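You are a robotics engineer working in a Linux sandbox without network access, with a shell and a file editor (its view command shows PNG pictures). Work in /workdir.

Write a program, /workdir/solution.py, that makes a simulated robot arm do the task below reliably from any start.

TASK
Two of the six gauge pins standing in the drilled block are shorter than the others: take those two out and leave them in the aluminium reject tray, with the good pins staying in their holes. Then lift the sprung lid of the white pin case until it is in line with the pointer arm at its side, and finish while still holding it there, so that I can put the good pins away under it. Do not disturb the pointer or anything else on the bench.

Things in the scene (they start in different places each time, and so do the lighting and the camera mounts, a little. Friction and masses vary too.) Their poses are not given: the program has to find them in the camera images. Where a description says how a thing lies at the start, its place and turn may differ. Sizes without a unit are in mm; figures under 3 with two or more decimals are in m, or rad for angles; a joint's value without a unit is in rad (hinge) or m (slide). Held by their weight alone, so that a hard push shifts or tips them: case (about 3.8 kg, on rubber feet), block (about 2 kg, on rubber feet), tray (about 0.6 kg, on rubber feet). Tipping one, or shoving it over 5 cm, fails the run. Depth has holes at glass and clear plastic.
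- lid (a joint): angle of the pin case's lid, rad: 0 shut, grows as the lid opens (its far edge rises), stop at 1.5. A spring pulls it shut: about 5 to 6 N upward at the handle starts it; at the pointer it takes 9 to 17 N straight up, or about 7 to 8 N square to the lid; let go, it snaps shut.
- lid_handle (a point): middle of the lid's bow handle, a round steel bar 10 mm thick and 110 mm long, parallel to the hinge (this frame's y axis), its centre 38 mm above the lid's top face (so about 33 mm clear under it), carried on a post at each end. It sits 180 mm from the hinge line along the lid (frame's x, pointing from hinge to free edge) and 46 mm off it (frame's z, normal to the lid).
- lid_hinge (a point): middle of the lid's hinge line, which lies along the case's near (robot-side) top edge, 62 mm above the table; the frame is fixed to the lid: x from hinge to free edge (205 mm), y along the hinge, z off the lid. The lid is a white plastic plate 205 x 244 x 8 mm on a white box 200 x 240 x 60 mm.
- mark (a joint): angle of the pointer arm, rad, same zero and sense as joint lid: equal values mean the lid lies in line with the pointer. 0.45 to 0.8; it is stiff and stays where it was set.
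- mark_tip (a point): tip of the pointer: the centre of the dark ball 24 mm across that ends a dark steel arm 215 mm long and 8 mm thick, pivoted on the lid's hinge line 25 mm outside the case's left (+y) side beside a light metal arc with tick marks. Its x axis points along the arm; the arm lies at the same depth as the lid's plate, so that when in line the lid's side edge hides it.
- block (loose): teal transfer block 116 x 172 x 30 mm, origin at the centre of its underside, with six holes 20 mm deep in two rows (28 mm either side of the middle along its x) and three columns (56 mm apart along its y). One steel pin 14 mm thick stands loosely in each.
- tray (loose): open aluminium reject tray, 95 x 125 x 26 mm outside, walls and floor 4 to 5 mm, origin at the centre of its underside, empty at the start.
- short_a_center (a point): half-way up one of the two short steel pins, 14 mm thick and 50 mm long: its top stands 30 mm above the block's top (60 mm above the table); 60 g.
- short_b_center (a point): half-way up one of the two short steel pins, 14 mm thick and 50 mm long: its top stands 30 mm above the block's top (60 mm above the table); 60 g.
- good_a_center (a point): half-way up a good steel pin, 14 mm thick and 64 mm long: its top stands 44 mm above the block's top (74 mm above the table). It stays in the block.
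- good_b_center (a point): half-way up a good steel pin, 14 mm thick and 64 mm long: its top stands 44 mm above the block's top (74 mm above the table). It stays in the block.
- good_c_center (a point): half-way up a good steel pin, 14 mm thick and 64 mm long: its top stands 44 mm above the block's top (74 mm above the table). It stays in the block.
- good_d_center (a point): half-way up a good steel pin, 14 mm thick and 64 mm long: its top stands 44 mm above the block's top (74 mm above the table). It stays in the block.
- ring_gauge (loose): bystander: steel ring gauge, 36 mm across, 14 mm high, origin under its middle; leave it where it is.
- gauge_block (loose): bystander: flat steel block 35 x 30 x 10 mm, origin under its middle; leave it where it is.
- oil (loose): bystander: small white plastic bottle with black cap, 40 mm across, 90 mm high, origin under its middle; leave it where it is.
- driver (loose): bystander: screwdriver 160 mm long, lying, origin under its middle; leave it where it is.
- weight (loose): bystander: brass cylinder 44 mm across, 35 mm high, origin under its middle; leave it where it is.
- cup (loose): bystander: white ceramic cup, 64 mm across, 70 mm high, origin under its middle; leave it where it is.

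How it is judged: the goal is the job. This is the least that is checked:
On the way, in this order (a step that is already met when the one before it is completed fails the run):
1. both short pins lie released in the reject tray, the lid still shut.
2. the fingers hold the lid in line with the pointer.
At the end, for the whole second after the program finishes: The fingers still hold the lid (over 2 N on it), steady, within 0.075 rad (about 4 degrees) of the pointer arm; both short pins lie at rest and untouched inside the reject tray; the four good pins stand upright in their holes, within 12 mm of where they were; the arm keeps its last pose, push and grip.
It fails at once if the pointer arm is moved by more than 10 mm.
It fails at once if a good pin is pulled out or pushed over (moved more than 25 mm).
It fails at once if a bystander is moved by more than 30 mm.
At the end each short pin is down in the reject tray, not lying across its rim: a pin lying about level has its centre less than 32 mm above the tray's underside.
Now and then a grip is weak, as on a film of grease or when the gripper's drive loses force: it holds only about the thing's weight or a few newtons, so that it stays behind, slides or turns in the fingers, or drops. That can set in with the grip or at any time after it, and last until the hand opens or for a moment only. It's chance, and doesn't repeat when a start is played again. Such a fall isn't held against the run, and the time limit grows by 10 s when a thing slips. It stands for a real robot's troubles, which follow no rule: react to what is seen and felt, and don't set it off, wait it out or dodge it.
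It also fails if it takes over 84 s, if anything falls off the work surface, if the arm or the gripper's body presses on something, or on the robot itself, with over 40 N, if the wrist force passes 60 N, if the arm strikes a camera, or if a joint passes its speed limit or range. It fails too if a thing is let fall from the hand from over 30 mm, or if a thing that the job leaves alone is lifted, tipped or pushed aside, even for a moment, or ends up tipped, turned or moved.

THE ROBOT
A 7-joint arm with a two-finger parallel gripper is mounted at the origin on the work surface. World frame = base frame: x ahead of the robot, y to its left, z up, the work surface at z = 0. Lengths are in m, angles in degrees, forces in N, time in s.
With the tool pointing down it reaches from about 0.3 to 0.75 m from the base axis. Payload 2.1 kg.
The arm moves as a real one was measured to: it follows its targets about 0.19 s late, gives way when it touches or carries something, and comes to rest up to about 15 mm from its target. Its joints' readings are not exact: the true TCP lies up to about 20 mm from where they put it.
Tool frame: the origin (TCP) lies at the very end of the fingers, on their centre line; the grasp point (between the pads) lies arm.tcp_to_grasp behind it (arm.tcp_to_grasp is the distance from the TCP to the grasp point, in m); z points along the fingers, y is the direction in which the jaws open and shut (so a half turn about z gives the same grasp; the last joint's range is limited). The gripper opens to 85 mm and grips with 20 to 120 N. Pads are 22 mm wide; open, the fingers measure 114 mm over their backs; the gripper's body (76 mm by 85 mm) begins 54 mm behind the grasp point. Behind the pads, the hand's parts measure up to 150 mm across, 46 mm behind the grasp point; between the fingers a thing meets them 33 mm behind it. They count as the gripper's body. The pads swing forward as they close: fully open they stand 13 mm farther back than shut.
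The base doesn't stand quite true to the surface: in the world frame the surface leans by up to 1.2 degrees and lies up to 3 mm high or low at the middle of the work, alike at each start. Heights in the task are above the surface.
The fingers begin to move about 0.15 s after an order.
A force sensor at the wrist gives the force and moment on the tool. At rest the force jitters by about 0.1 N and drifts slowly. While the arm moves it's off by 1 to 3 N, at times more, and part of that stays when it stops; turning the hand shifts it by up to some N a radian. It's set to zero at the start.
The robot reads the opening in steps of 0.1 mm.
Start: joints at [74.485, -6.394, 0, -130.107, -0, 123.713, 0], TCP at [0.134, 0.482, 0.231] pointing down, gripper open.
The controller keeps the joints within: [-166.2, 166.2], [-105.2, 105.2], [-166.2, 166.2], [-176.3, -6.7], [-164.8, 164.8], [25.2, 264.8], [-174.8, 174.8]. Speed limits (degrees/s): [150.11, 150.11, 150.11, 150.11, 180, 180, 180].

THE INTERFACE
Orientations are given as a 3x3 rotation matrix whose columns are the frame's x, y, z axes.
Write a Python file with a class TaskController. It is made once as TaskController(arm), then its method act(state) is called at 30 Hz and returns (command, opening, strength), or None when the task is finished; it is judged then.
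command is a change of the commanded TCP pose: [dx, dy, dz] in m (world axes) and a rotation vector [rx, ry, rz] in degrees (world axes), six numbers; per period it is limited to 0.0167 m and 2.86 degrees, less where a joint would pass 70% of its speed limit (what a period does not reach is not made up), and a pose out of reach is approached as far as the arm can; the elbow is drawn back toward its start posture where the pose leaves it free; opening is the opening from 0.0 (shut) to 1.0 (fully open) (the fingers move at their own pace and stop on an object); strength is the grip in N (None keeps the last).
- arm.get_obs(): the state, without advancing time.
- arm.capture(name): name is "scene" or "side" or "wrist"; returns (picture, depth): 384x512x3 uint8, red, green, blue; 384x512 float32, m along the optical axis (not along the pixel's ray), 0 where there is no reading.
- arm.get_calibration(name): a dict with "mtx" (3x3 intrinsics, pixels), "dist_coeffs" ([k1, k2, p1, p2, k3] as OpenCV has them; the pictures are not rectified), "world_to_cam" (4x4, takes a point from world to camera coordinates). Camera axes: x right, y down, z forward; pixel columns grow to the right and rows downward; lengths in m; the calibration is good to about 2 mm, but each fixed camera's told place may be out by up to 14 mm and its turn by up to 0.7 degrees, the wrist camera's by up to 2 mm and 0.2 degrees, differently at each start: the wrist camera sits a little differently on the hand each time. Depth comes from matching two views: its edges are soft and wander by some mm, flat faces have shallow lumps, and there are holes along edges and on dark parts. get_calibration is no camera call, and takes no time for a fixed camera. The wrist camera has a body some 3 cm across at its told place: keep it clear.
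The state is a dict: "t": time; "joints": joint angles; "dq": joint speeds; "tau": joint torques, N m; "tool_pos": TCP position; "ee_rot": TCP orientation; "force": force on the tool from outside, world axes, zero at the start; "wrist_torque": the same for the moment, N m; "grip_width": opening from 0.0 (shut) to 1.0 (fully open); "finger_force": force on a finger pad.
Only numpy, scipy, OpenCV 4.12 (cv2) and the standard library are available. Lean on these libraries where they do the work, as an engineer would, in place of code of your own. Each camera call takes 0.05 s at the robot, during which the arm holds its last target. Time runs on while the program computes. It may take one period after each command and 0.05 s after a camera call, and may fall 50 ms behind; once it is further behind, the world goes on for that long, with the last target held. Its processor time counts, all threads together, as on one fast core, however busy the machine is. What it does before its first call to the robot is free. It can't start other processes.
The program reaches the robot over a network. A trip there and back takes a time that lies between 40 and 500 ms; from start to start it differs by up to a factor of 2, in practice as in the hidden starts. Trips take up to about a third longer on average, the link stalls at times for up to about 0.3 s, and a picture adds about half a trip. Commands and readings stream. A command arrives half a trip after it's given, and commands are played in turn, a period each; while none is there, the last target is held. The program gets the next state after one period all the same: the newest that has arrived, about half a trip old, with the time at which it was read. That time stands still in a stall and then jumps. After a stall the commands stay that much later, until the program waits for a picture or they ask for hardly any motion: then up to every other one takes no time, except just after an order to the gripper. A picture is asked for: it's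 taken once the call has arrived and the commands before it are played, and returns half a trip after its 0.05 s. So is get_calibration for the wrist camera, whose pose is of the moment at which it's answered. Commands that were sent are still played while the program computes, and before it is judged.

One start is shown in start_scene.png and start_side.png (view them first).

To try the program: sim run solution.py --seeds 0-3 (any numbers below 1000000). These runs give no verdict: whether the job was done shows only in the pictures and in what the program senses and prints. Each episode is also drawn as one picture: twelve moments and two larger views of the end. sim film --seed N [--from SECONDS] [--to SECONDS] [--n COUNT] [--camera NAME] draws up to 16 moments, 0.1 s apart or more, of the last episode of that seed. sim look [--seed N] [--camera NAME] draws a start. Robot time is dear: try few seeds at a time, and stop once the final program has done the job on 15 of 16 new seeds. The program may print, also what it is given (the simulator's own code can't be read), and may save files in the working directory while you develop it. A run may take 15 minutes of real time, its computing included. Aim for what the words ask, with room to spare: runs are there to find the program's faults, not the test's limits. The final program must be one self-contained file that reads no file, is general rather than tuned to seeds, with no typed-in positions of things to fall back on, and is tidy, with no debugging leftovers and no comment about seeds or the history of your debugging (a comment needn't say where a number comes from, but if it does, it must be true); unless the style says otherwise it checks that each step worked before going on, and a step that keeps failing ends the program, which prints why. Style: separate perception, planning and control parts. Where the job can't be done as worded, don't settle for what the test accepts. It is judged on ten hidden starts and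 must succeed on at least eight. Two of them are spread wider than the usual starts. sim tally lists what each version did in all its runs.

View /workdir/start_scene.png

View /workdir/start_side.png

```bash
cd /workdir; ls -la; sim --help; sim run --help; sim look --help; sim film --help; nproc; python3 -c "import scipy,numpy,sys;print(scipy.__version__,numpy.__version__,sys.version)"; python3 -c "import matplotlib"
```

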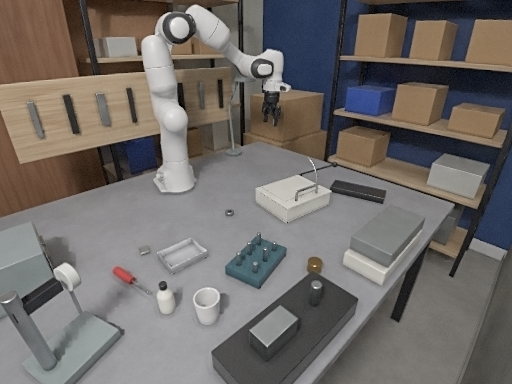

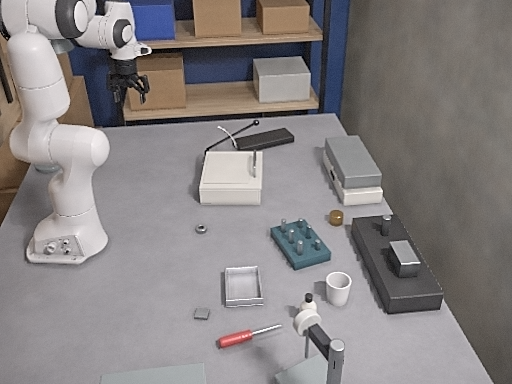

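```text
total 560
drwxr-xr-x  3 agent agent   4096 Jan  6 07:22 .
drwxr-xr-x 23 root  root    4096 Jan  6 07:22 ..
drwxr-xr-x  2 agent agent   4096 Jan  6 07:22 pics
-rw-r--r--  1 agent agent 279463 Jan  1  1970 start_scene.png
-rw-r--r--  1 agent agent 277707 Jan  1  1970 start_side.png
usage: sim [-h] {run,look,film,tally} ...

positional arguments:
  {run,look,film,tally}

options:
  -h, --help            show this help message and exit
usage: sim run [-h] [--seeds SEEDS] [--film] program

positional arguments:
  program

options:
  -h, --help     show this help message and exit
  --seeds SEEDS
  --film
usage: sim look [-h] [--seed SEED] [--camera CAMERA]

options:
  -h, --help       show this help message and exit
  --seed SEED
  --camera CAMERA
usage: sim film [-h] [--seed SEED] [--from START] [--to STOP] [--n N]
                [--camera CAMERA]

options:
  -h, --help       show this help message and exit
  --seed SEED
  --from START
  --to STOP
  --n N
  --camera CAMERA
4
1.16.1 2.3.5 3.13.15 (main, Aug  5 2026, 12:25:43) [GCC 15.3.0]
Traceback (most recent call last):
  File "<string>", line 1, in <module>
    import matplotlib
ModuleNotFoundError: No module named 'matplotlib'
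```

```bash
cd /workdir; for s in 0 1 2 3 4 5; do sim look --seed $s --camera side; done; sim look --seed 0 --camera wrist; sim look --seed 0 --camera scene; ls pics; sim tally
```

```text
picture: /workdir/pics/look_1.png
picture: /workdir/pics/look_2.png
picture: /workdir/pics/look_3.png
picture: /workdir/pics/look_4.png
picture: /workdir/pics/look_5.png
picture: /workdir/pics/look_6.png
picture: /workdir/pics/look_7.png
picture: /workdir/pics/look_8.png
look_1.png
look_2.png
look_3.png
look_4.png
look_5.png
look_6.png
look_7.png
look_8.png
no runs yet
```

```bash
cd /workdir; python3 -c "
import cv2,numpy as np
I=[cv2.imread(f'pics/look_{i}.png') for i in range(1,9)]
print([i.shape for i in I])
cv2.imwrite('m.png',np.vstack([np.hstack(I[0:3]),np.hstack(I[3:6]),np.hstack(I[6:8]+[I[0]*0])]))"
```

View /workdir/m.png

```text
[(384, 512, 3), (384, 512, 3), (384, 512, 3), (384, 512, 3), (384, 512, 3), (384, 512, 3), (384, 512, 3), (384, 512, 3)]
```

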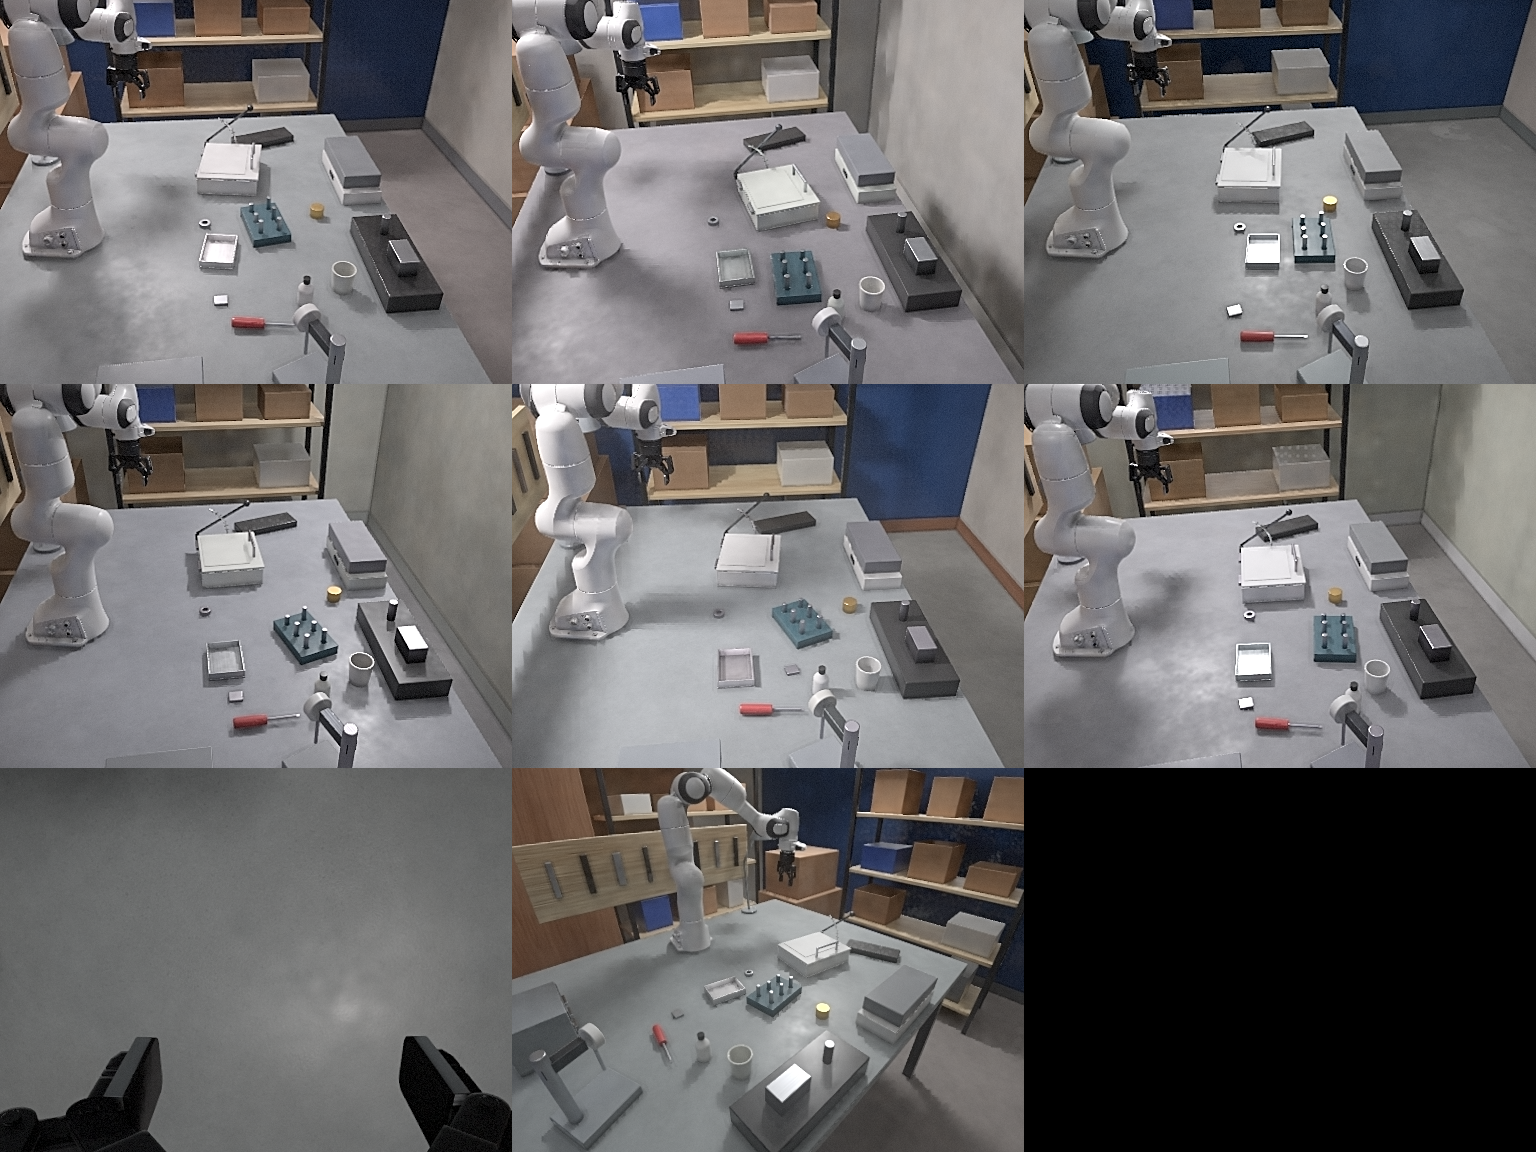

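```bash
cd /workdir; mkdir -p data; cat > probe.py <<'E'
import numpy as np, pickle, time, os
from scipy.spatial.transform import Rotation as Rot
class TaskController:
    def __init__(s, arm):
        s.arm=arm; s.g=s.run(); s.log=[]; s.shots=[]; s.op=1.0
    def act(s, st):
        s.st=st; s.log.append((dict(st), getattr(s,'p',None)))
        return next(s.g,None)
    def shot(s,n):
        t0=s.arm.get_obs()['t']
        im,d=s.arm.capture(n); t1=s.arm.get_obs()['t']; c=s.arm.get_calibration(n); o=s.arm.get_obs()
        print(n,t0,t1,o['t'])
        s.shots.append(dict(n=n,im=im,d=d,c=c,st=dict(o)))
    def move(s,p,R,T):
        n=int(T*30); p0=s.p.copy(); R0=s.R.copy(); rv=Rot.from_matrix(R@R0.T).as_rotvec()
        f=lambda u:u*u*(3-2*u)
        for i in range(n):
            d=f((i+1)/n)-f(i/n); s.p=s.p+(np.array(p)-p0)*d
            yield (np.r_[(np.array(p)-p0)*d,np.degrees(rv*d)],s.op,None)
        s.R=R
        for i in range(30): yield (np.zeros(6),s.op,None)
        print('at',s.st['t'],s.st['tool_pos']-s.p,np.degrees(Rot.from_matrix(s.st['ee_rot']@R.T).as_rotvec()),s.st['force'],s.st['joints'])
    def run(s):
        np.set_printoptions(precision=4,suppress=True)
        print(s.st,s.arm.tcp_to_grasp,[a for a in dir(s.arm) if a[0]!='_'])
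        s.p=np.array(s.st['tool_pos']); s.R=np.array(s.st['ee_rot'])
        for n in('scene','side','wrist'): s.shot(n); print(s.shots[-1]['c'])
        T=np.eye(4);T[:3,:3]=s.R;T[:3,3]=s.p
        print(np.linalg.inv(s.shots[-1]['c']['world_to_cam']@T))
        R0=s.R.copy()
        R1=Rot.from_euler('z',-74.485,degrees=True).as_matrix()@R0
        yield from s.move([.2,.42,.36],R0,1)
        yield from s.move([.45,.27,.33],R1,2); s.shot('wrist')
        yield from s.move([.45,-.08,.30],R1,2); s.shot('wrist')
        yield from s.move([.5,-.08,.17],R1,1.5); s.shot('wrist')
        s.op=0.4
        yield from s.move([.38,-.12,.17],R1,1.5); s.shot('wrist')
        s.op=0.
        yield from s.move([.38,-.12,.2],R1,.5); s.shot('wrist'); s.shot('side'); s.shot('scene')
        pickle.dump((s.shots,s.log),open(f'data/p{time.time():.0f}_{os.getpid()}.pk','wb'))
E
time sim run probe.py --seeds 0-1; ls data pics
```

```text
seed 0: ran (17.97 s)
  peaks (forces smoothed over 0.04 s; joint_speed as a share of its limit): {'wrist_N': 1.19, 'joint_speed': 0.17}
  printed:
    {'t': 0.0, 'joints': array([  74.4837,   -6.4561,   -0.0248, -130.0625,   -0.    ,  123.7235,
              0.0009]), 'dq': array([-0.0818, -0.0399, -0.0713, -0.0128,  0.0399,  0.1043,  0.0082]), 'tau': array([  0.4756, -26.7071,   0.45  ,  22.4859,   0.6635,   2.2699,
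            -0.0664]), 'tool_pos': array([0.1341, 0.4822, 0.2322]), 'ee_rot': array([[ 0.2679,  0.9634,  0.0005],
           [ 0.9634, -0.2679,  0.002 ],
           [ 0.002 , -0.    , -1.    ]]), 'force': array([0., 0., 0.]), 'wrist_torque': array([-0.0033, -0.0021, -0.0049]), 'finger_force': 0.0, 'grip_width': 1.0000585480093676} 0.0187 ['IKError', 'capture', 'get_calibration', 'get_obs', 'tcp_to_grasp']
    scene 0.0 0.125 0.125
    {'mtx': array([[280.0993,   0.    , 258.5206],
           [  0.    , 280.0993, 193.6292],
           [  0.    ,   0.    ,   1.    ]]), 'dist_coeffs': array([-0.0607,  0.    ,  0.    ,  0.    ,  0.    ]), 'world_to_cam': array([[ 0.6915,  0.7222,  0.0134, -0.3646],
           [ 0.3731, -0.3412, -0.8628, -0.0627],
           [-0.6186,  0.6016, -0.5054,  1.3554],
           [ 0.    ,  0.    ,  0.    ,  1.    ]])}
    side 0.125 0.3 0.3
    {'mtx': array([[513.0751,   0.    , 257.8604],
           [  0.    , 513.0751, 189.2616],
           [  0.    ,   0.    ,   1.    ]]), 'dist_coeffs': array([0.0534, 0.    , 0.    , 0.    , 0.    ]), 'world_to_cam': array([[ 0.9925, -0.1212,  0.018 , -0.5219],
           [-0.0506, -0.5393, -0.8406,  0.1445],
           [ 0.1116,  0.8333, -0.5414,  1.5325],
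           [ 0.    ,  0.    ,  0.    ,  1.    ]])}
    wrist 0.3 0.4583 0.5417
    {'mtx': array([[421.1148,   0.    , 258.1471],
           [  0.    , 421.1148, 190.7278],
           [  0.    ,   0.    ,   1.    ]]), 'dist_coeffs': array([-0.1532,  0.    ,  0.    ,  0.    ,  0.    ]), 'world_to_cam': array([[-0.9633,  0.2685, -0.    ,  0.0083],
           [ 0.2561,  0.9188,  0.3002, -0.5162],
           [ 0.0806,  0.2892, -0.9539,  0.2312],
           [ 0.    ,  0.    ,  0.    ,  1.    ]])}
    [[ 0.0006  0.9545  0.2982 -0.0773]
     [-1.      0.0006  0.0003  0.0085]
     [ 0.0001 -0.2982  0.9545 -0.1434]
     [ 0.      0.      0.      1.    ]]
    at 2.55 [0.0003 0.0047 0.0006] [ 1.4097  0.1846 -0.6803] [-0.0485  0.1209 -0.3556] [  69.1729  -17.6868   -4.261  -122.716    -0.5413  106.3953   -8.5326]
    at 5.55 [-0.0029 -0.0054  0.0005] [-0.3837  0.2106  0.9384] [ 0.7335 -0.8793  0.2077] [  40.1651   -7.2023   -8.9425 -115.88     -1.4709  108.4836   30.8525]
    wrist 5.55 5.7167 5.8
    at 8.8 [-0.001  -0.0025  0.0046] [-0.8469  0.6579 -0.2954] [ 0.8484 -0.7491  0.0805] [   7.1089  -18.0335  -15.5145 -130.204    -6.1144  112.2449   -4.9952]
    wrist 8.8 8.975 9.05
    at 11.55 [-0.0037 -0.0017  0.0008] [-0.8465  0.7446 -0.1895] [ 0.8277 -0.6335  0.1434] [  -2.0267   -0.7738   -6.9459 -133.1979   -1.3768  131.9318   -7.8315]
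    wrist 11.55 11.7083 11.7917
    at 14.3 [0.004  0.0008 0.0002] [ 0.4902  0.9818 -0.5683] [ 0.8642 -0.6197  0.0906] [ -11.8279  -17.3137   -5.6298 -151.1915   -1.9864  132.9684  -15.2277]
    wrist 14.3 14.475 14.55
    at 16.0417 [ 0.0067 -0.002  -0.0025] [-0.5693 -0.7565 -0.3238] [ 0.838  -0.8681 -0.0238] [ -13.9658  -20.9712   -3.4142 -150.5464   -1.986   130.5937  -15.5355]
    wrist 16.0417 16.225 16.3
    side 16.3 16.4583 16.4583
    scene 16.4583 16.6333 16.6333
seed 1: ran (17.83 s)
  peaks (forces smoothed over 0.04 s; joint_speed as a share of its limit): {'wrist_N': 1.19, 'joint_speed': 0.17}
  printed:
    {'t': 0.0, 'joints': array([  74.4843,   -6.4556,   -0.0256, -130.0631,    0.0002,  123.7251,
             -0.0002]), 'dq': array([-0.0688, -0.0069,  0.0982,  0.064 ,  0.0511,  0.0369,  0.0337]), 'tau': array([  0.4767, -26.6986,   0.454 ,  22.496 ,   0.6711,   2.2732,
            -0.0665]), 'tool_pos': array([0.1341, 0.4822, 0.2322]), 'ee_rot': array([[ 0.2679,  0.9634,  0.0005],
           [ 0.9634, -0.2679,  0.002 ],
           [ 0.0021, -0.0001, -1.    ]]), 'force': array([0., 0., 0.]), 'wrist_torque': array([ 0.0049, -0.0111,  0.0033]), 'finger_force': 0.0, 'grip_width': 1.0000585480093676} 0.0187 ['IKError', 'capture', 'get_calibration', 'get_obs', 'tcp_to_grasp']
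    scene 0.0 0.125 0.125
    {'mtx': array([[280.0993,   0.    , 258.5206],
           [  0.    , 280.0993, 193.6292],
           [  0.    ,   0.    ,   1.    ]]), 'dist_coeffs': array([-0.0607,  0.    ,  0.    ,  0.    ,  0.    ]), 'world_to_cam': array([[ 0.702 ,  0.7119,  0.0198, -0.3753],
           [ 0.3498, -0.3204, -0.8804, -0.0621],
           [-0.6204,  0.6249, -0.4739,  1.3477],
           [ 0.    ,  0.    ,  0.    ,  1.    ]])}
    side 0.125 0.2833 0.2833
    {'mtx': array([[513.0751,   0.    , 257.8604],
           [  0.    , 513.0751, 189.2616],
           [  0.    ,   0.    ,   1.    ]]), 'dist_coeffs': array([0.0534, 0.    , 0.    , 0.    , 0.    ]), 'world_to_cam': array([[ 0.9895, -0.1441, -0.0096, -0.5203],
           [-0.0878, -0.5473, -0.8323,  0.1609],
           [ 0.1147,  0.8244, -0.5542,  1.5303],
           [ 0.    ,  0.    ,  0.    ,  1.    ]])}
    wrist 0.2833 0.4333 0.5083
    {'mtx': array([[421.1148,   0.    , 258.1471],
           [  0.    , 421.1148, 190.7278],
           [  0.    ,   0.    ,   1.    ]]), 'dist_coeffs': array([-0.1532,  0.    ,  0.    ,  0.    ,  0.    ]), 'world_to_cam': array([[-0.9633,  0.2685, -0.    ,  0.0083],
           [ 0.2561,  0.9188,  0.3002, -0.5162],
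           [ 0.0806,  0.2892, -0.9539,  0.2312],
           [ 0.    ,  0.    ,  0.    ,  1.    ]])}
    [[ 0.0006  0.9545  0.2982 -0.0773]
     [-1.      0.0006  0.0003  0.0085]
     [ 0.0001 -0.2982  0.9545 -0.1434]
     [ 0.      0.      0.      1.    ]]
    at 2.5083 [0.0003 0.0047 0.0006] [ 1.4082  0.1863 -0.682 ] [-0.1886  0.3456 -0.1237] [  69.1729  -17.6867   -4.2614 -122.7155   -0.5401  106.3932   -8.5326]
    at 5.5083 [-0.0029 -0.0054  0.0005] [-0.385   0.2122  0.9383] [-0.7424  0.0878  0.2112] [  40.1636   -7.2028   -8.9418 -115.881    -1.4713  108.4825   30.8511]
    wrist 5.5083 5.675 5.75
    at 8.75 [-0.0011 -0.0026  0.0046] [-0.8465  0.6588 -0.2981] [-0.7105  0.1661  0.1445] [   7.1085  -18.034   -15.5161 -130.2044   -6.1144  112.2444   -4.9951]
    wrist 8.75 8.9083 8.9833
    at 11.4833 [-0.0037 -0.0017  0.0008] [-0.8473  0.7439 -0.1928] [-0.6124  0.0425  0.2543] [  -2.0281   -0.775    -6.9466 -133.197    -1.3776  131.9309   -7.8307]
    wrist 11.4833 11.65 11.7167
    at 14.2167 [0.004  0.0008 0.0002] [ 0.4898  0.9826 -0.5699] [-0.5518  0.1401 -0.0867] [ -11.8287  -17.314    -5.6305 -151.1902   -1.987   132.9665  -15.228 ]
    wrist 14.2167 14.375 14.45
    at 15.95 [ 0.0066 -0.002  -0.0025] [-0.5728 -0.7547 -0.3249] [-0.8601  0.0357 -0.0987] [ -13.9759  -20.9725   -3.4059 -150.5476   -1.9867  130.593   -15.537 ]
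    wrist 15.95 16.1167 16.1833
    side 16.1833 16.3417 16.3417
    scene 16.3417 16.5 16.5
seed 0 drawn, picture: /workdir/pics/film_2_0.png
seed 1 drawn, picture: /workdir/pics/film_2_1.png
2 run
data:
p1799220255_1275.pk
p1799220256_1276.pk

pics:
film_2_0.png
film_2_1.png
look_1.png
look_2.png
look_3.png
look_4.png
look_5.png
look_6.png
look_7.png
look_8.png

real	0m38.498s
user	0m0.054s
sys	0m0.012s
```

```bash
cd /workdir; cat > v.py <<'E'
import pickle,sys,cv2,numpy as np
def cloud(s):
    c=s['c'];d=s['d'];u,v=np.meshgrid(np.arange(512.),np.arange(384.))
    n=cv2.undistortPoints(np.stack([u,v],-1).reshape(-1,1,2),c['mtx'],c['dist_coeffs']).reshape(384,512,2)
    P=np.dstack([n*d[...,None],d]);T=np.linalg.inv(c['world_to_cam'])
    return P@T[:3,:3].T+T[:3,3]
def pair(s,lo=-.02,hi=.13):
    z=cloud(s)[...,2]; h=cv2.applyColorMap(np.clip((z-lo)/(hi-lo)*255,0,255).astype(np.uint8),cv2.COLORMAP_TURBO); h[s['d']==0]=0
    return np.vstack([s['im'][...,::-1],h])
if __name__=='__main__':
    S=pickle.load(open(sys.argv[1],'rb'))[0]
    I=[pair(S[int(i)]) for i in sys.argv[2:]]
    while len(I)>3 and len(I)%3: I.append(I[0]*0)
    cv2.imwrite('m.png',np.vstack([np.hstack(I[i:i+3]) for i in range(0,len(I),3)]))
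E
python3 v.py data/p*1275.pk 0 1 3 4 5 6
```

View /workdir/m.png

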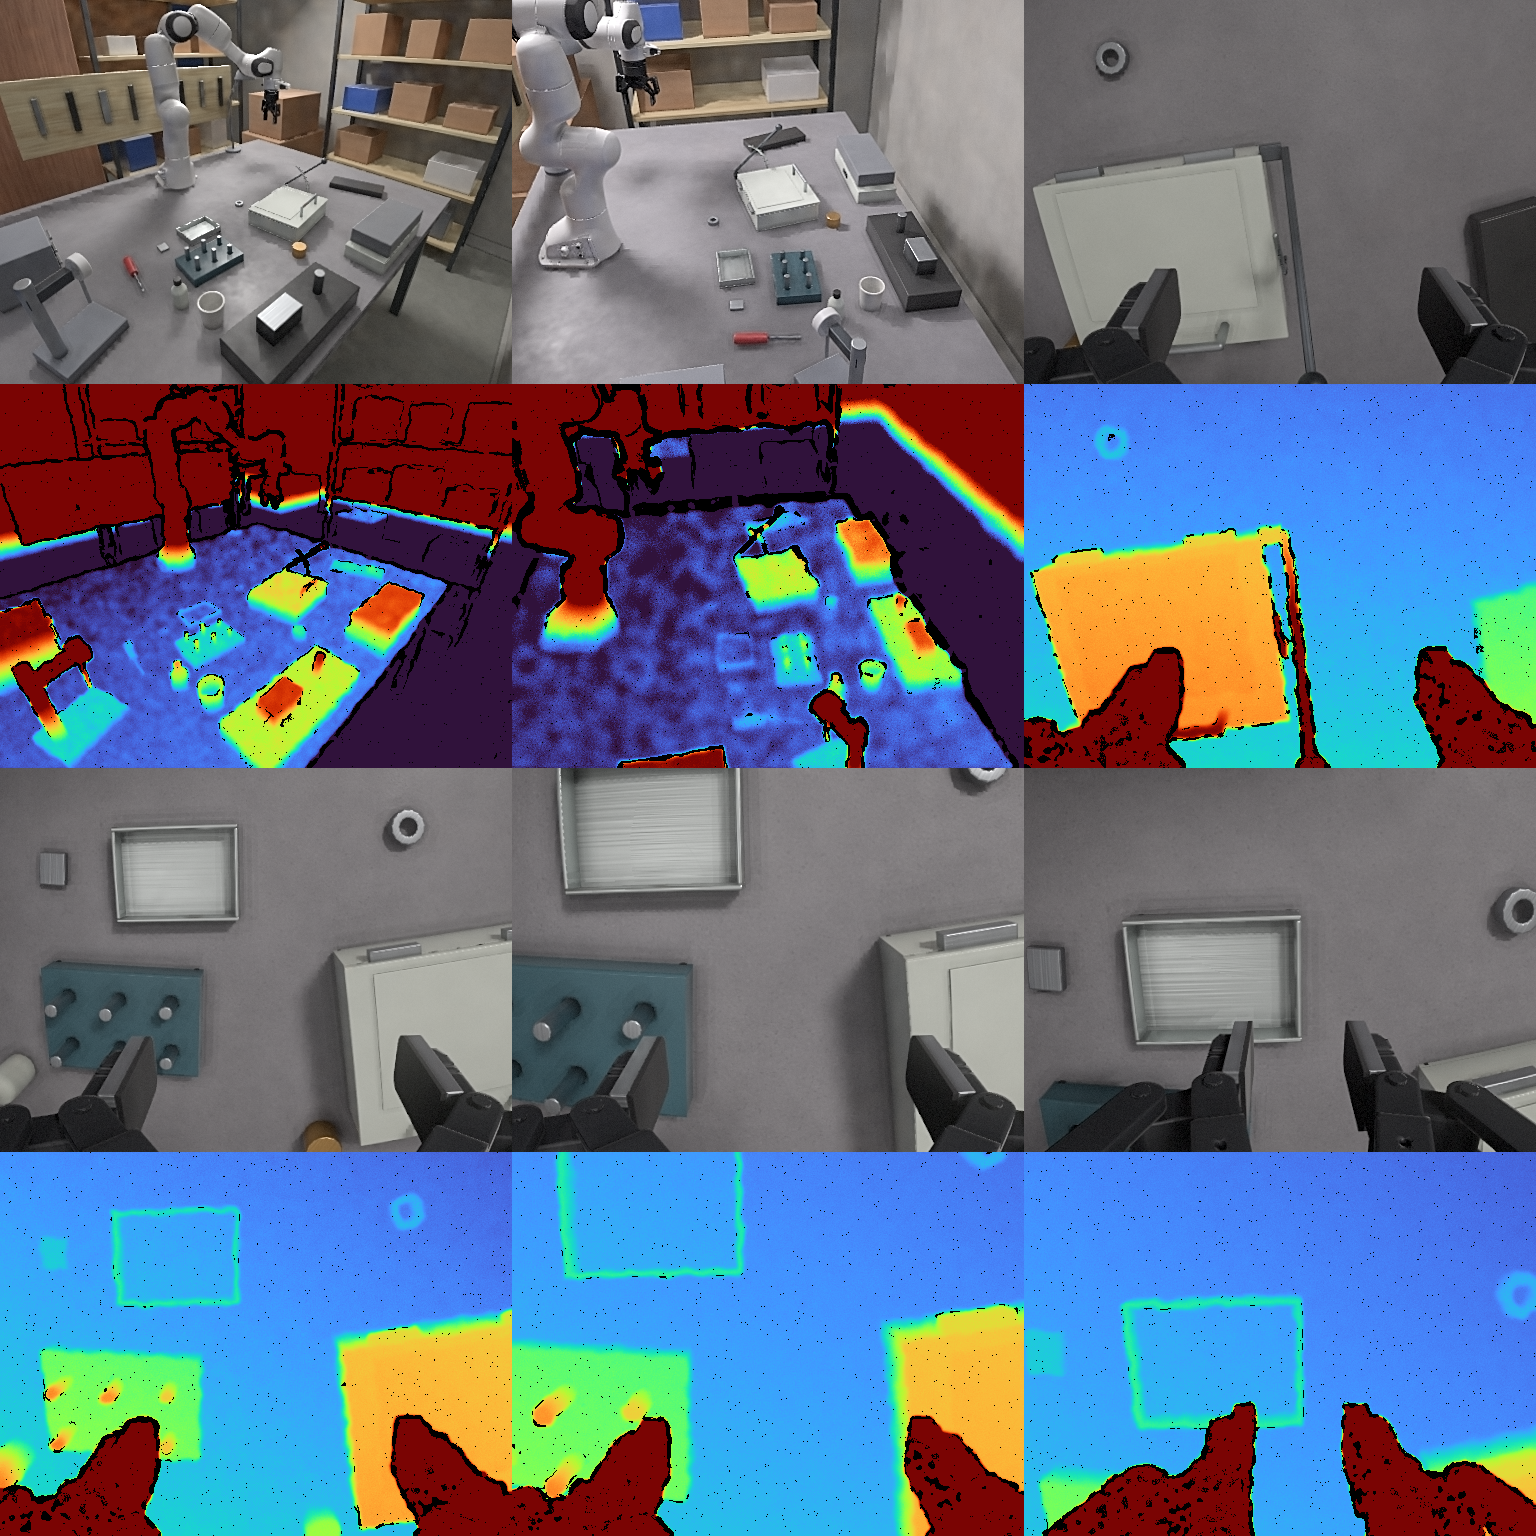

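```bash
cd /workdir; cat > a.py <<'E'
from v import *
import glob
np.set_printoptions(precision=4,suppress=True,linewidth=150)
def plane(P):
    m=np.abs(P[:,2]-np.median(P[:,2]))<.03
    for t in(.02,.01,.006,.004,.003,.003):
        A=np.c_[P[m,:2],np.ones(m.sum())];c=np.linalg.lstsq(A,P[m,2],rcond=None)[0]
        r=P[:,2]-P[:,:2]@c[:2]-c[2]; m=np.abs(r)<t
    return c,r[m].std(),P[m].mean(0)
for f in sorted(glob.glob('data/p*.pk')):
    S,L=pickle.load(open(f,'rb'))
    for s in S:
        P=cloud(s)[s['d']>0]; P=P[(np.abs(P[:,2])<.045)&(P[:,0]>0)&(P[:,0]<.9)&(abs(P[:,1])<.7)]
        c,sd,m=plane(P); T=np.eye(4);T[:3,:3]=s['st']['ee_rot'];T[:3,3]=s['st']['tool_pos']
        print(s['n'],np.degrees(c[:2]),round(sd,4),m,s['st']['tool_pos'],np.linalg.inv(s['c']['world_to_cam']@T)[:3,3] if s['n']=='wrist' else '')
for st,p in L[160:290:3]: print(round(st['t'],3),p,st['tool_pos']-p,st['force'])
for st,p in L[330:450:2]: print(round(st['t'],3),st['grip_width'],st['finger_force'])
E
python3 a.py; python3 v.py data/p*1276.pk 3 4 5 7 8 9
```

View /workdir/m.png

```text
scene [0.9508 0.1638] 0.0015 [ 0.5177 -0.2374 -0.0046] [0.1341 0.4822 0.2322] 
side [ 0.7091 -0.2717] 0.0017 [ 0.4104 -0.1574 -0.01  ] [0.1341 0.4822 0.2322] 
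wrist [2.2186 1.1296] 0.0008 [0.1948 0.4909 0.0055] [0.1341 0.4822 0.2322] [-0.0773  0.0085 -0.1434]
wrist [ 2.7577 -0.1695] 0.001 [0.466  0.2758 0.0098] [0.4472 0.2645 0.3306] [-0.0773  0.0085 -0.1434]
wrist [ 2.3575 -1.2406] 0.001 [ 0.4691 -0.1098  0.0101] [ 0.4489 -0.0827  0.3046] [-0.0773  0.0085 -0.1434]
wrist [ 2.1235 -1.3739] 0.0011 [ 0.4949 -0.0836  0.0099] [ 0.4963 -0.0818  0.1708] [-0.0773  0.0085 -0.1434]
wrist [ 2.1944 -1.4047] 0.0008 [ 0.3717 -0.1257  0.0063] [ 0.3839 -0.1196  0.1703] [-0.0773  0.0085 -0.1434]
wrist [ 2.2043 -1.4189] 0.0008 [ 0.3762 -0.1391  0.0071] [ 0.3866 -0.1223  0.1975] [-0.0773  0.0085 -0.1434]
side [ 0.684  -0.2758] 0.0017 [ 0.4068 -0.1819 -0.0101] [ 0.3865 -0.1224  0.1975] 
scene [0.9639 0.1856] 0.0015 [ 0.5226 -0.2407 -0.0045] [ 0.3865 -0.1224  0.1975] 
scene [0.4367 0.3885] 0.0015 [ 0.5216 -0.2416  0.0116] [0.1341 0.4822 0.2322] 
side [0.3493 0.1807] 0.0017 [ 0.4127 -0.1827 -0.0026] [0.1341 0.4822 0.2322] 
wrist [2.3278 1.0962] 0.0008 [0.1953 0.4912 0.0047] [0.1341 0.4822 0.2322] [-0.0773  0.0085 -0.1434]
wrist [ 2.736  -0.2828] 0.001 [0.4898 0.2224 0.0099] [0.4472 0.2644 0.3306] [-0.0773  0.0085 -0.1434]
wrist [ 2.3413 -1.342 ] 0.001 [ 0.4851 -0.1078  0.0095] [ 0.4489 -0.0827  0.3046] [-0.0773  0.0085 -0.1434]
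wrist [ 2.2153 -1.2501] 0.0009 [ 0.5038 -0.1135  0.0099] [ 0.4963 -0.0818  0.1708] [-0.0773  0.0085 -0.1434]
wrist [ 2.1769 -1.5068] 0.0008 [ 0.3734 -0.1365  0.0059] [ 0.3838 -0.1196  0.1702] [-0.0773  0.0085 -0.1434]
wrist [ 2.1564 -1.5216] 0.0008 [ 0.3899 -0.1502  0.0071] [ 0.3866 -0.1223  0.1975] [-0.0773  0.0085 -0.1434]
side [0.3945 0.1559] 0.0017 [ 0.4096 -0.1799 -0.0024] [ 0.3865 -0.1224  0.1975] 
scene [0.4399 0.3978] 0.0015 [ 0.5203 -0.2319  0.0116] [ 0.3865 -0.1224  0.1975] 
6.133 [0.45   0.2441 0.3278] [-0.002   0.019   0.0029] [ 0.2135 -0.4321 -0.1051]
6.233 [0.45   0.2278 0.3264] [0.0001 0.0316 0.0042] [ 0.0088 -0.5367  0.2718]
6.333 [0.45   0.2086 0.3247] [0.003  0.0438 0.0049] [ 0.2848 -0.3854  0.6873]
6.433 [0.45   0.1869 0.3229] [0.0053 0.0537 0.0046] [ 0.3395 -0.0051 -0.3236]
6.525 [0.45   0.1633 0.3209] [0.0065 0.0623 0.0045] [ 0.2486 -0.9242 -0.2501]
6.633 [0.45   0.1383 0.3187] [0.0074 0.0652 0.0048] [ 0.6929 -0.3092 -0.1259]
6.733 [0.45   0.1125 0.3165] [0.0081 0.0674 0.0057] [ 0.5772 -0.9647  0.2993]
6.833 [0.45   0.0863 0.3143] [0.0083 0.0683 0.0066] [ 1.2993 -1.1337  0.5063]
6.933 [0.45   0.0602 0.312 ] [0.0081 0.0679 0.0071] [ 0.7467 -0.5218  0.797 ]
7.033 [0.45   0.0349 0.3098] [0.0076 0.0665 0.0073] [ 1.4223 -1.5698  0.469 ]
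7.125 [0.45   0.0107 0.3078] [0.0069 0.0662 0.0074] [ 0.2982 -0.4542  1.0081]
7.233 [ 0.45   -0.0116  0.3059] [0.0061 0.0602 0.0069] [ 0.6959  0.2133 -0.2875]
7.325 [ 0.45   -0.0317  0.3041] [0.0054 0.0574 0.0067] [ 1.4825 -0.5954  0.0029]
7.433 [ 0.45   -0.049   0.3027] [0.0046 0.0493 0.006 ] [ 0.509  -0.4011  0.0423]
7.533 [ 0.45   -0.063   0.3015] [0.004  0.0421 0.0053] [ 0.8778 -0.6185 -0.201 ]
7.633 [ 0.45   -0.0731  0.3006] [0.0032 0.0338 0.0047] [ 0.4481 -1.1762 -0.3038]
7.733 [ 0.45   -0.0789  0.3001] [0.0022 0.0242 0.0044] [ 0.4615 -0.595   0.0835]
7.833 [ 0.45 -0.08  0.3 ] [0.0012 0.0136 0.0043] [ 0.8053 -0.972   0.1077]
7.933 [ 0.45 -0.08  0.3 ] [0.0003 0.0054 0.0042] [ 0.6884 -0.4774  0.2861]
8.033 [ 0.45 -0.08  0.3 ] [-0.0002  0.0008  0.0043] [ 0.6657 -1.4796 -0.1195]
8.125 [ 0.45 -0.08  0.3 ] [-0.0005 -0.0006  0.0044] [ 0.6524 -0.9051  0.1445]
8.233 [ 0.45 -0.08  0.3 ] [-0.0007 -0.0004  0.0046] [ 0.7694 -0.6894  0.2679]
8.333 [ 0.45 -0.08  0.3 ] [-0.0007 -0.      0.0047] [ 0.7885 -1.0425  0.1838]
8.433 [ 0.45 -0.08  0.3 ] [-0.0007 -0.0003  0.0047] [ 0.5339 -0.8735  0.2047]
8.533 [ 0.45 -0.08  0.3 ] [-0.0008 -0.001   0.0046] [ 0.8122 -0.4887 -0.0219]
8.633 [ 0.45 -0.08  0.3 ] [-0.0009 -0.0019  0.0046] [ 0.8426 -1.0705 -0.3222]
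8.733 [ 0.45 -0.08  0.3 ] [-0.001  -0.0024  0.0046] [ 0.9833 -0.7151  0.1409]
9.083 [ 0.4501 -0.08    0.2998] [-0.0011 -0.0027  0.0047] [ 0.5433 -0.7604  0.0306]
9.175 [ 0.4511 -0.08    0.2971] [-0.0022 -0.0028  0.0074] [ 0.7093 -0.7756  0.1222]
9.283 [ 0.4533 -0.08    0.2915] [-0.0042 -0.0028  0.0128] [ 0.7484 -0.7841  0.2332]
9.383 [ 0.4563 -0.08    0.2836] [-0.0066 -0.0027  0.0199] [ 0.7704 -0.7126  0.4439]
9.475 [ 0.4601 -0.08    0.2737] [-0.009  -0.0025  0.0272] [ 0.7345 -1.0365  0.7458]
9.583 [ 0.4645 -0.08    0.2624] [-0.0108 -0.0023  0.0323] [ 0.7856 -0.8238  0.6372]
9.683 [ 0.4692 -0.08    0.25  ] [-0.0123 -0.0022  0.0361] [ 1.0145 -1.0087  0.7046]
9.783 [ 0.4742 -0.08    0.2372] [-0.0132 -0.002   0.0383] [ 0.5931 -0.7336  0.2966]
9.883 [ 0.4791 -0.08    0.2242] [-0.0138 -0.0018  0.0391] [ 0.3406 -1.1063  0.1068]
9.983 [ 0.484  -0.08    0.2116] [-0.0138 -0.0017  0.0388] [-0.118  -0.1625 -0.349 ]
10.083 [ 0.4885 -0.08    0.1999] [-0.0134 -0.0017  0.0373] [ 0.9693 -0.3179  0.0852]
10.183 [ 0.4925 -0.08    0.1895] [-0.0126 -0.0016  0.0347] [ 0.5976 -0.1685 -0.1005]
10.283 [ 0.4958 -0.08    0.1809] [-0.0113 -0.0016  0.0309] [ 0.4245 -1.0969 -0.1496]
10.383 [ 0.4983 -0.08    0.1745] [-0.0096 -0.0016  0.0258] [ 0.7554 -0.826  -0.3805]
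10.483 [ 0.4997 -0.08    0.1707] [-0.0078 -0.0015  0.019 ] [ 1.2778 -0.9378  0.0228]
10.583 [ 0.5  -0.08  0.17] [-0.0058 -0.0015  0.0111] [ 0.8266 -0.9764  0.1274]
10.683 [ 0.5  -0.08  0.17] [-0.0044 -0.0015  0.0048] [ 1.2609 -0.9099  0.3004]
12.3 0.560304449648712 0.0
12.367 0.4380562060889929 0.0
12.433 0.40070257611241217 0.0
12.5 0.40070257611241217 0.0
12.567 0.40070257611241217 0.0
12.633 0.40070257611241217 0.0
12.692 0.40070257611241217 0.0
12.767 0.40070257611241217 0.0
12.833 0.40070257611241217 0.0
12.9 0.40070257611241217 0.0
12.967 0.40070257611241217 0.0
13.033 0.40070257611241217 0.0
13.1 0.40070257611241217 0.0
13.167 0.40070257611241217 0.0
13.225 0.40070257611241217 0.0
13.3 0.40070257611241217 0.0
13.367 0.40070257611241217 0.0
13.433 0.40070257611241217 0.0
13.5 0.40070257611241217 0.0
13.567 0.40070257611241217 0.0
13.633 0.40070257611241217 0.0
13.7 0.40070257611241217 0.0
13.767 0.40070257611241217 0.0
13.833 0.40070257611241217 0.0
13.9 0.40070257611241217 0.0
13.967 0.40070257611241217 0.0
14.033 0.40070257611241217 0.0
14.092 0.40070257611241217 0.0
14.167 0.40070257611241217 0.0
14.225 0.40070257611241217 0.0
14.3 0.40070257611241217 0.0
14.617 0.40070257611241217 0.0
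14.683 0.40070257611241217 0.0
14.75 0.40070257611241217 0.0
14.817 0.34467213114754097 0.0
14.883 0.22921545667447304 0.0
14.95 0.11206088992974239 0.0
15.017 0.008489461358313816 0.0
15.083 0.0 0.0
15.15 0.0 0.0
15.217 0.0 0.0
15.283 0.0 0.0
15.35 0.0 0.0
15.417 0.0 0.0
15.475 0.0 0.0
15.55 0.0 0.0
15.617 0.0 0.0
15.683 0.0 0.0
15.742 0.0 0.0
15.817 0.0 0.0
15.883 0.0 0.0
15.95 0.0 0.0
16.017 0.0 0.0
```

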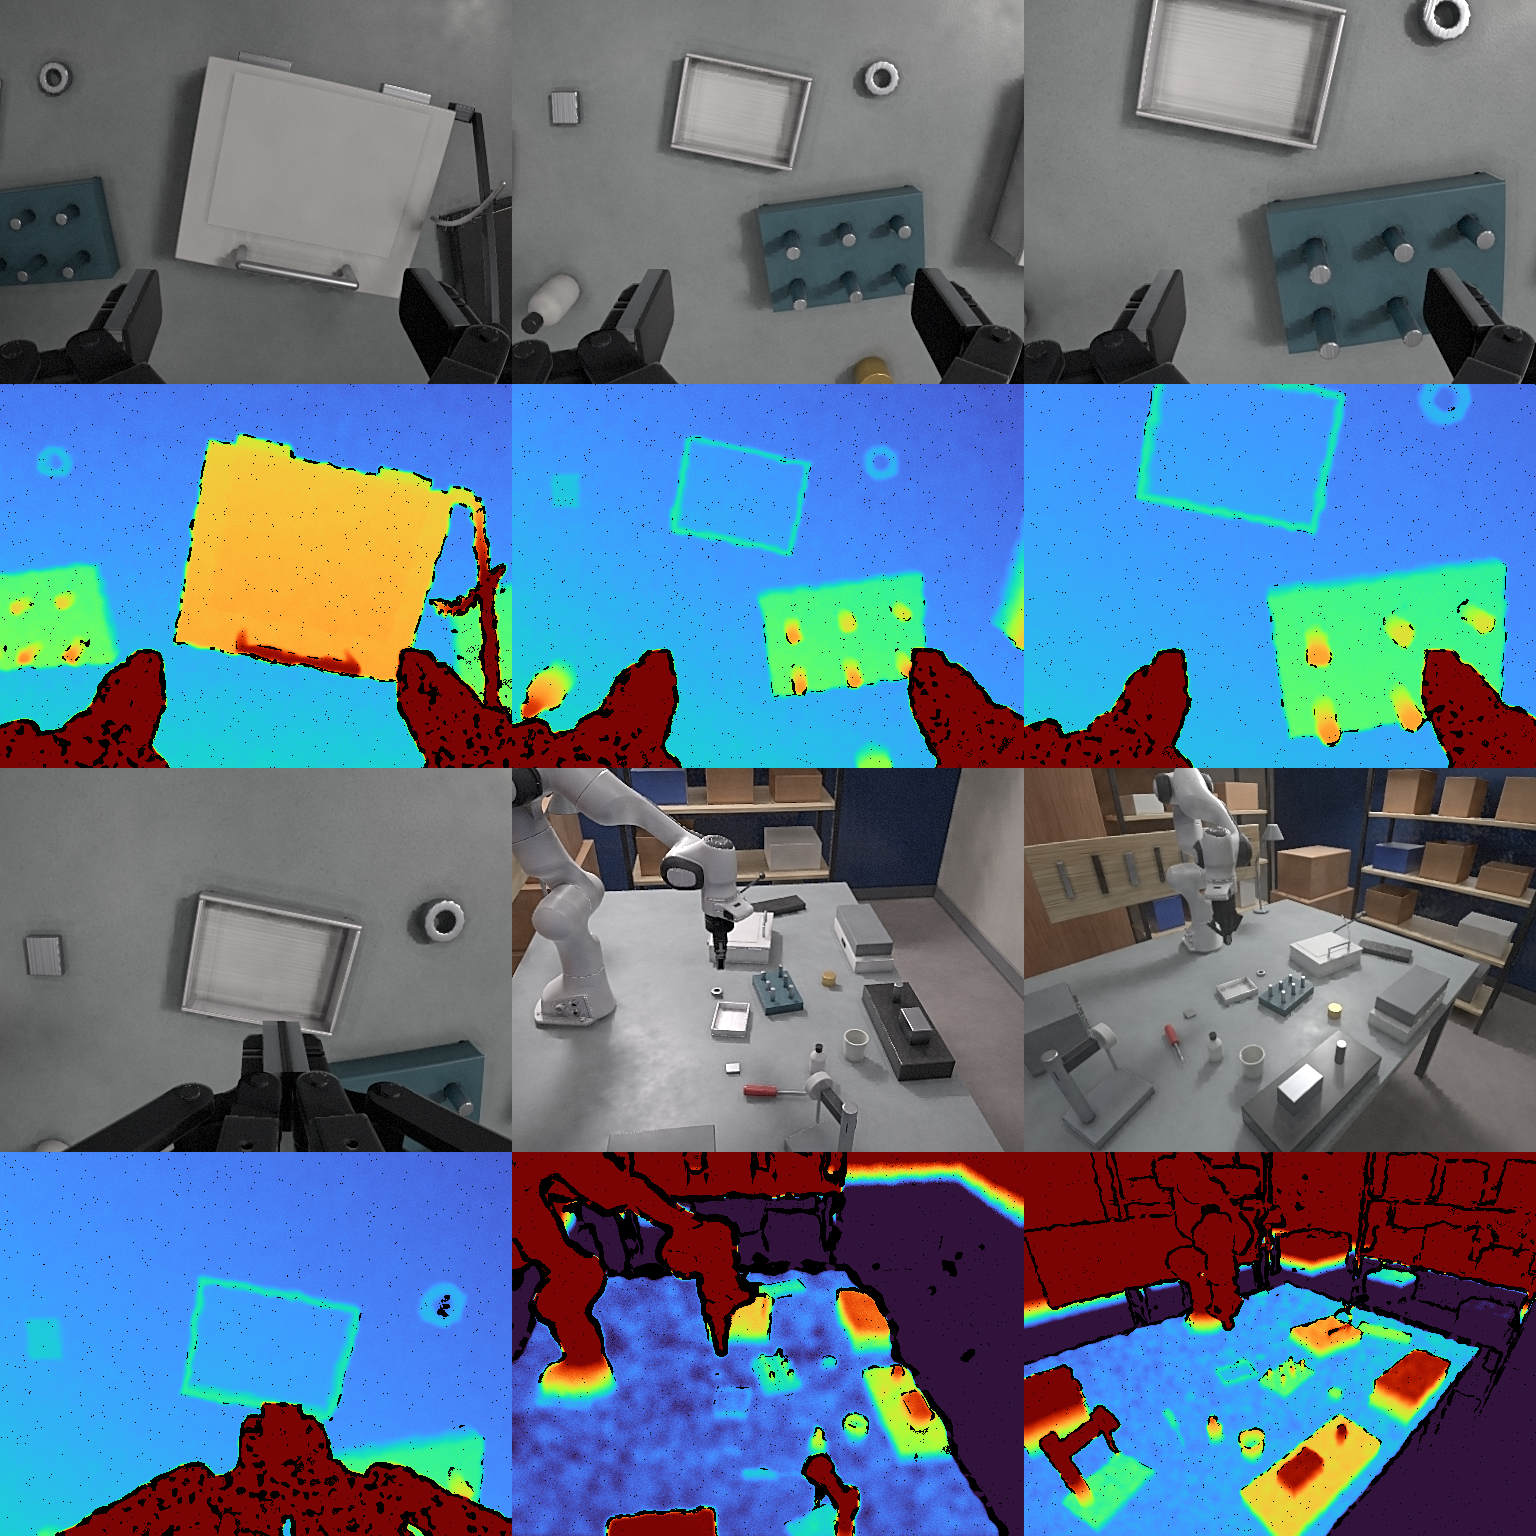

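```bash
cd /workdir; cat > snap.py <<'E'
import pickle,time,os
class TaskController:
    def __init__(s,arm): s.arm=arm
    def act(s,st):
        S=[]
        for n in('scene','side'):
            im,d=s.arm.capture(n); S.append(dict(n=n,im=im,d=d,c=s.arm.get_calibration(n),st=dict(st)))
        t=s.arm.get_obs()['t']; s.arm.get_calibration('wrist')
        f=f'data/s{time.time():.0f}_{os.getpid()}.pk'; print(f,s.arm.get_obs()['t']-t)
        pickle.dump((S,[]),open(f,'wb'))
E
sim run snap.py --seeds 2-13 | grep data/
cat > a.py <<'E'
from v import *
import glob
I=[]
for f in sorted(glob.glob('data/s*.pk')):
    S,_=pickle.load(open(f,'rb')); row=[]
    for s in S:
        P=cloud(s)[s['d']>0]; Q=P[(np.abs(P[:,2])<.03)&(P[:,0]>0.1)&(P[:,0]<.8)&(abs(P[:,1])<.6)]
        m=np.ones(len(Q),bool)
        for t in(.01,.006,.004,.003):
            c=np.linalg.lstsq(np.c_[Q[m,:2],np.ones(m.sum())],Q[m,2],rcond=None)[0]; m=abs(Q[:,2]-Q[:,:2]@c[:2]-c[2])<t
        h=P[:,2]-P[:,:2]@c[:2]-c[2]
        ij=((P[:,:2]-[.2,-.45])/.005).astype(int); k=(ij>=0).all(1)&(ij<[120,190]).all(1)
        H=np.full((120,190),-1.);np.maximum.at(H,tuple(ij[k].T),h[k])
        im=cv2.applyColorMap(np.clip((H+.005)/.08*255,0,255).astype(np.uint8),cv2.COLORMAP_TURBO); im[H<-.5]=0
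        row.append(cv2.resize(im,None,fx=2,fy=2,interpolation=0))
    I.append(np.hstack(row))
cv2.imwrite('m.png',np.vstack([np.hstack(I[i:i+2]) for i in range(0,12,2)]))
E
python3 a.py
```

View /workdir/m.png

```text
    data/s1799220452_3130.pk 0.05000000000000002
    data/s1799220452_3135.pk 0.07500000000000001
    data/s1799220452_3133.pk 0.07499999999999996
    data/s1799220452_3136.pk 0.05830000000000002
    data/s1799220459_3460.pk 0.05829999999999999
    data/s1799220459_3462.pk 0.05840000000000001
    data/s1799220460_3466.pk 0.07499999999999996
    data/s1799220460_3469.pk 0.04159999999999997
    data/s1799220466_3789.pk 0.04999999999999999
    data/s1799220467_3792.pk 0.06659999999999999
    data/s1799220468_3795.pk 0.05000000000000002
    data/s1799220468_3798.pk 0.05840000000000001
```

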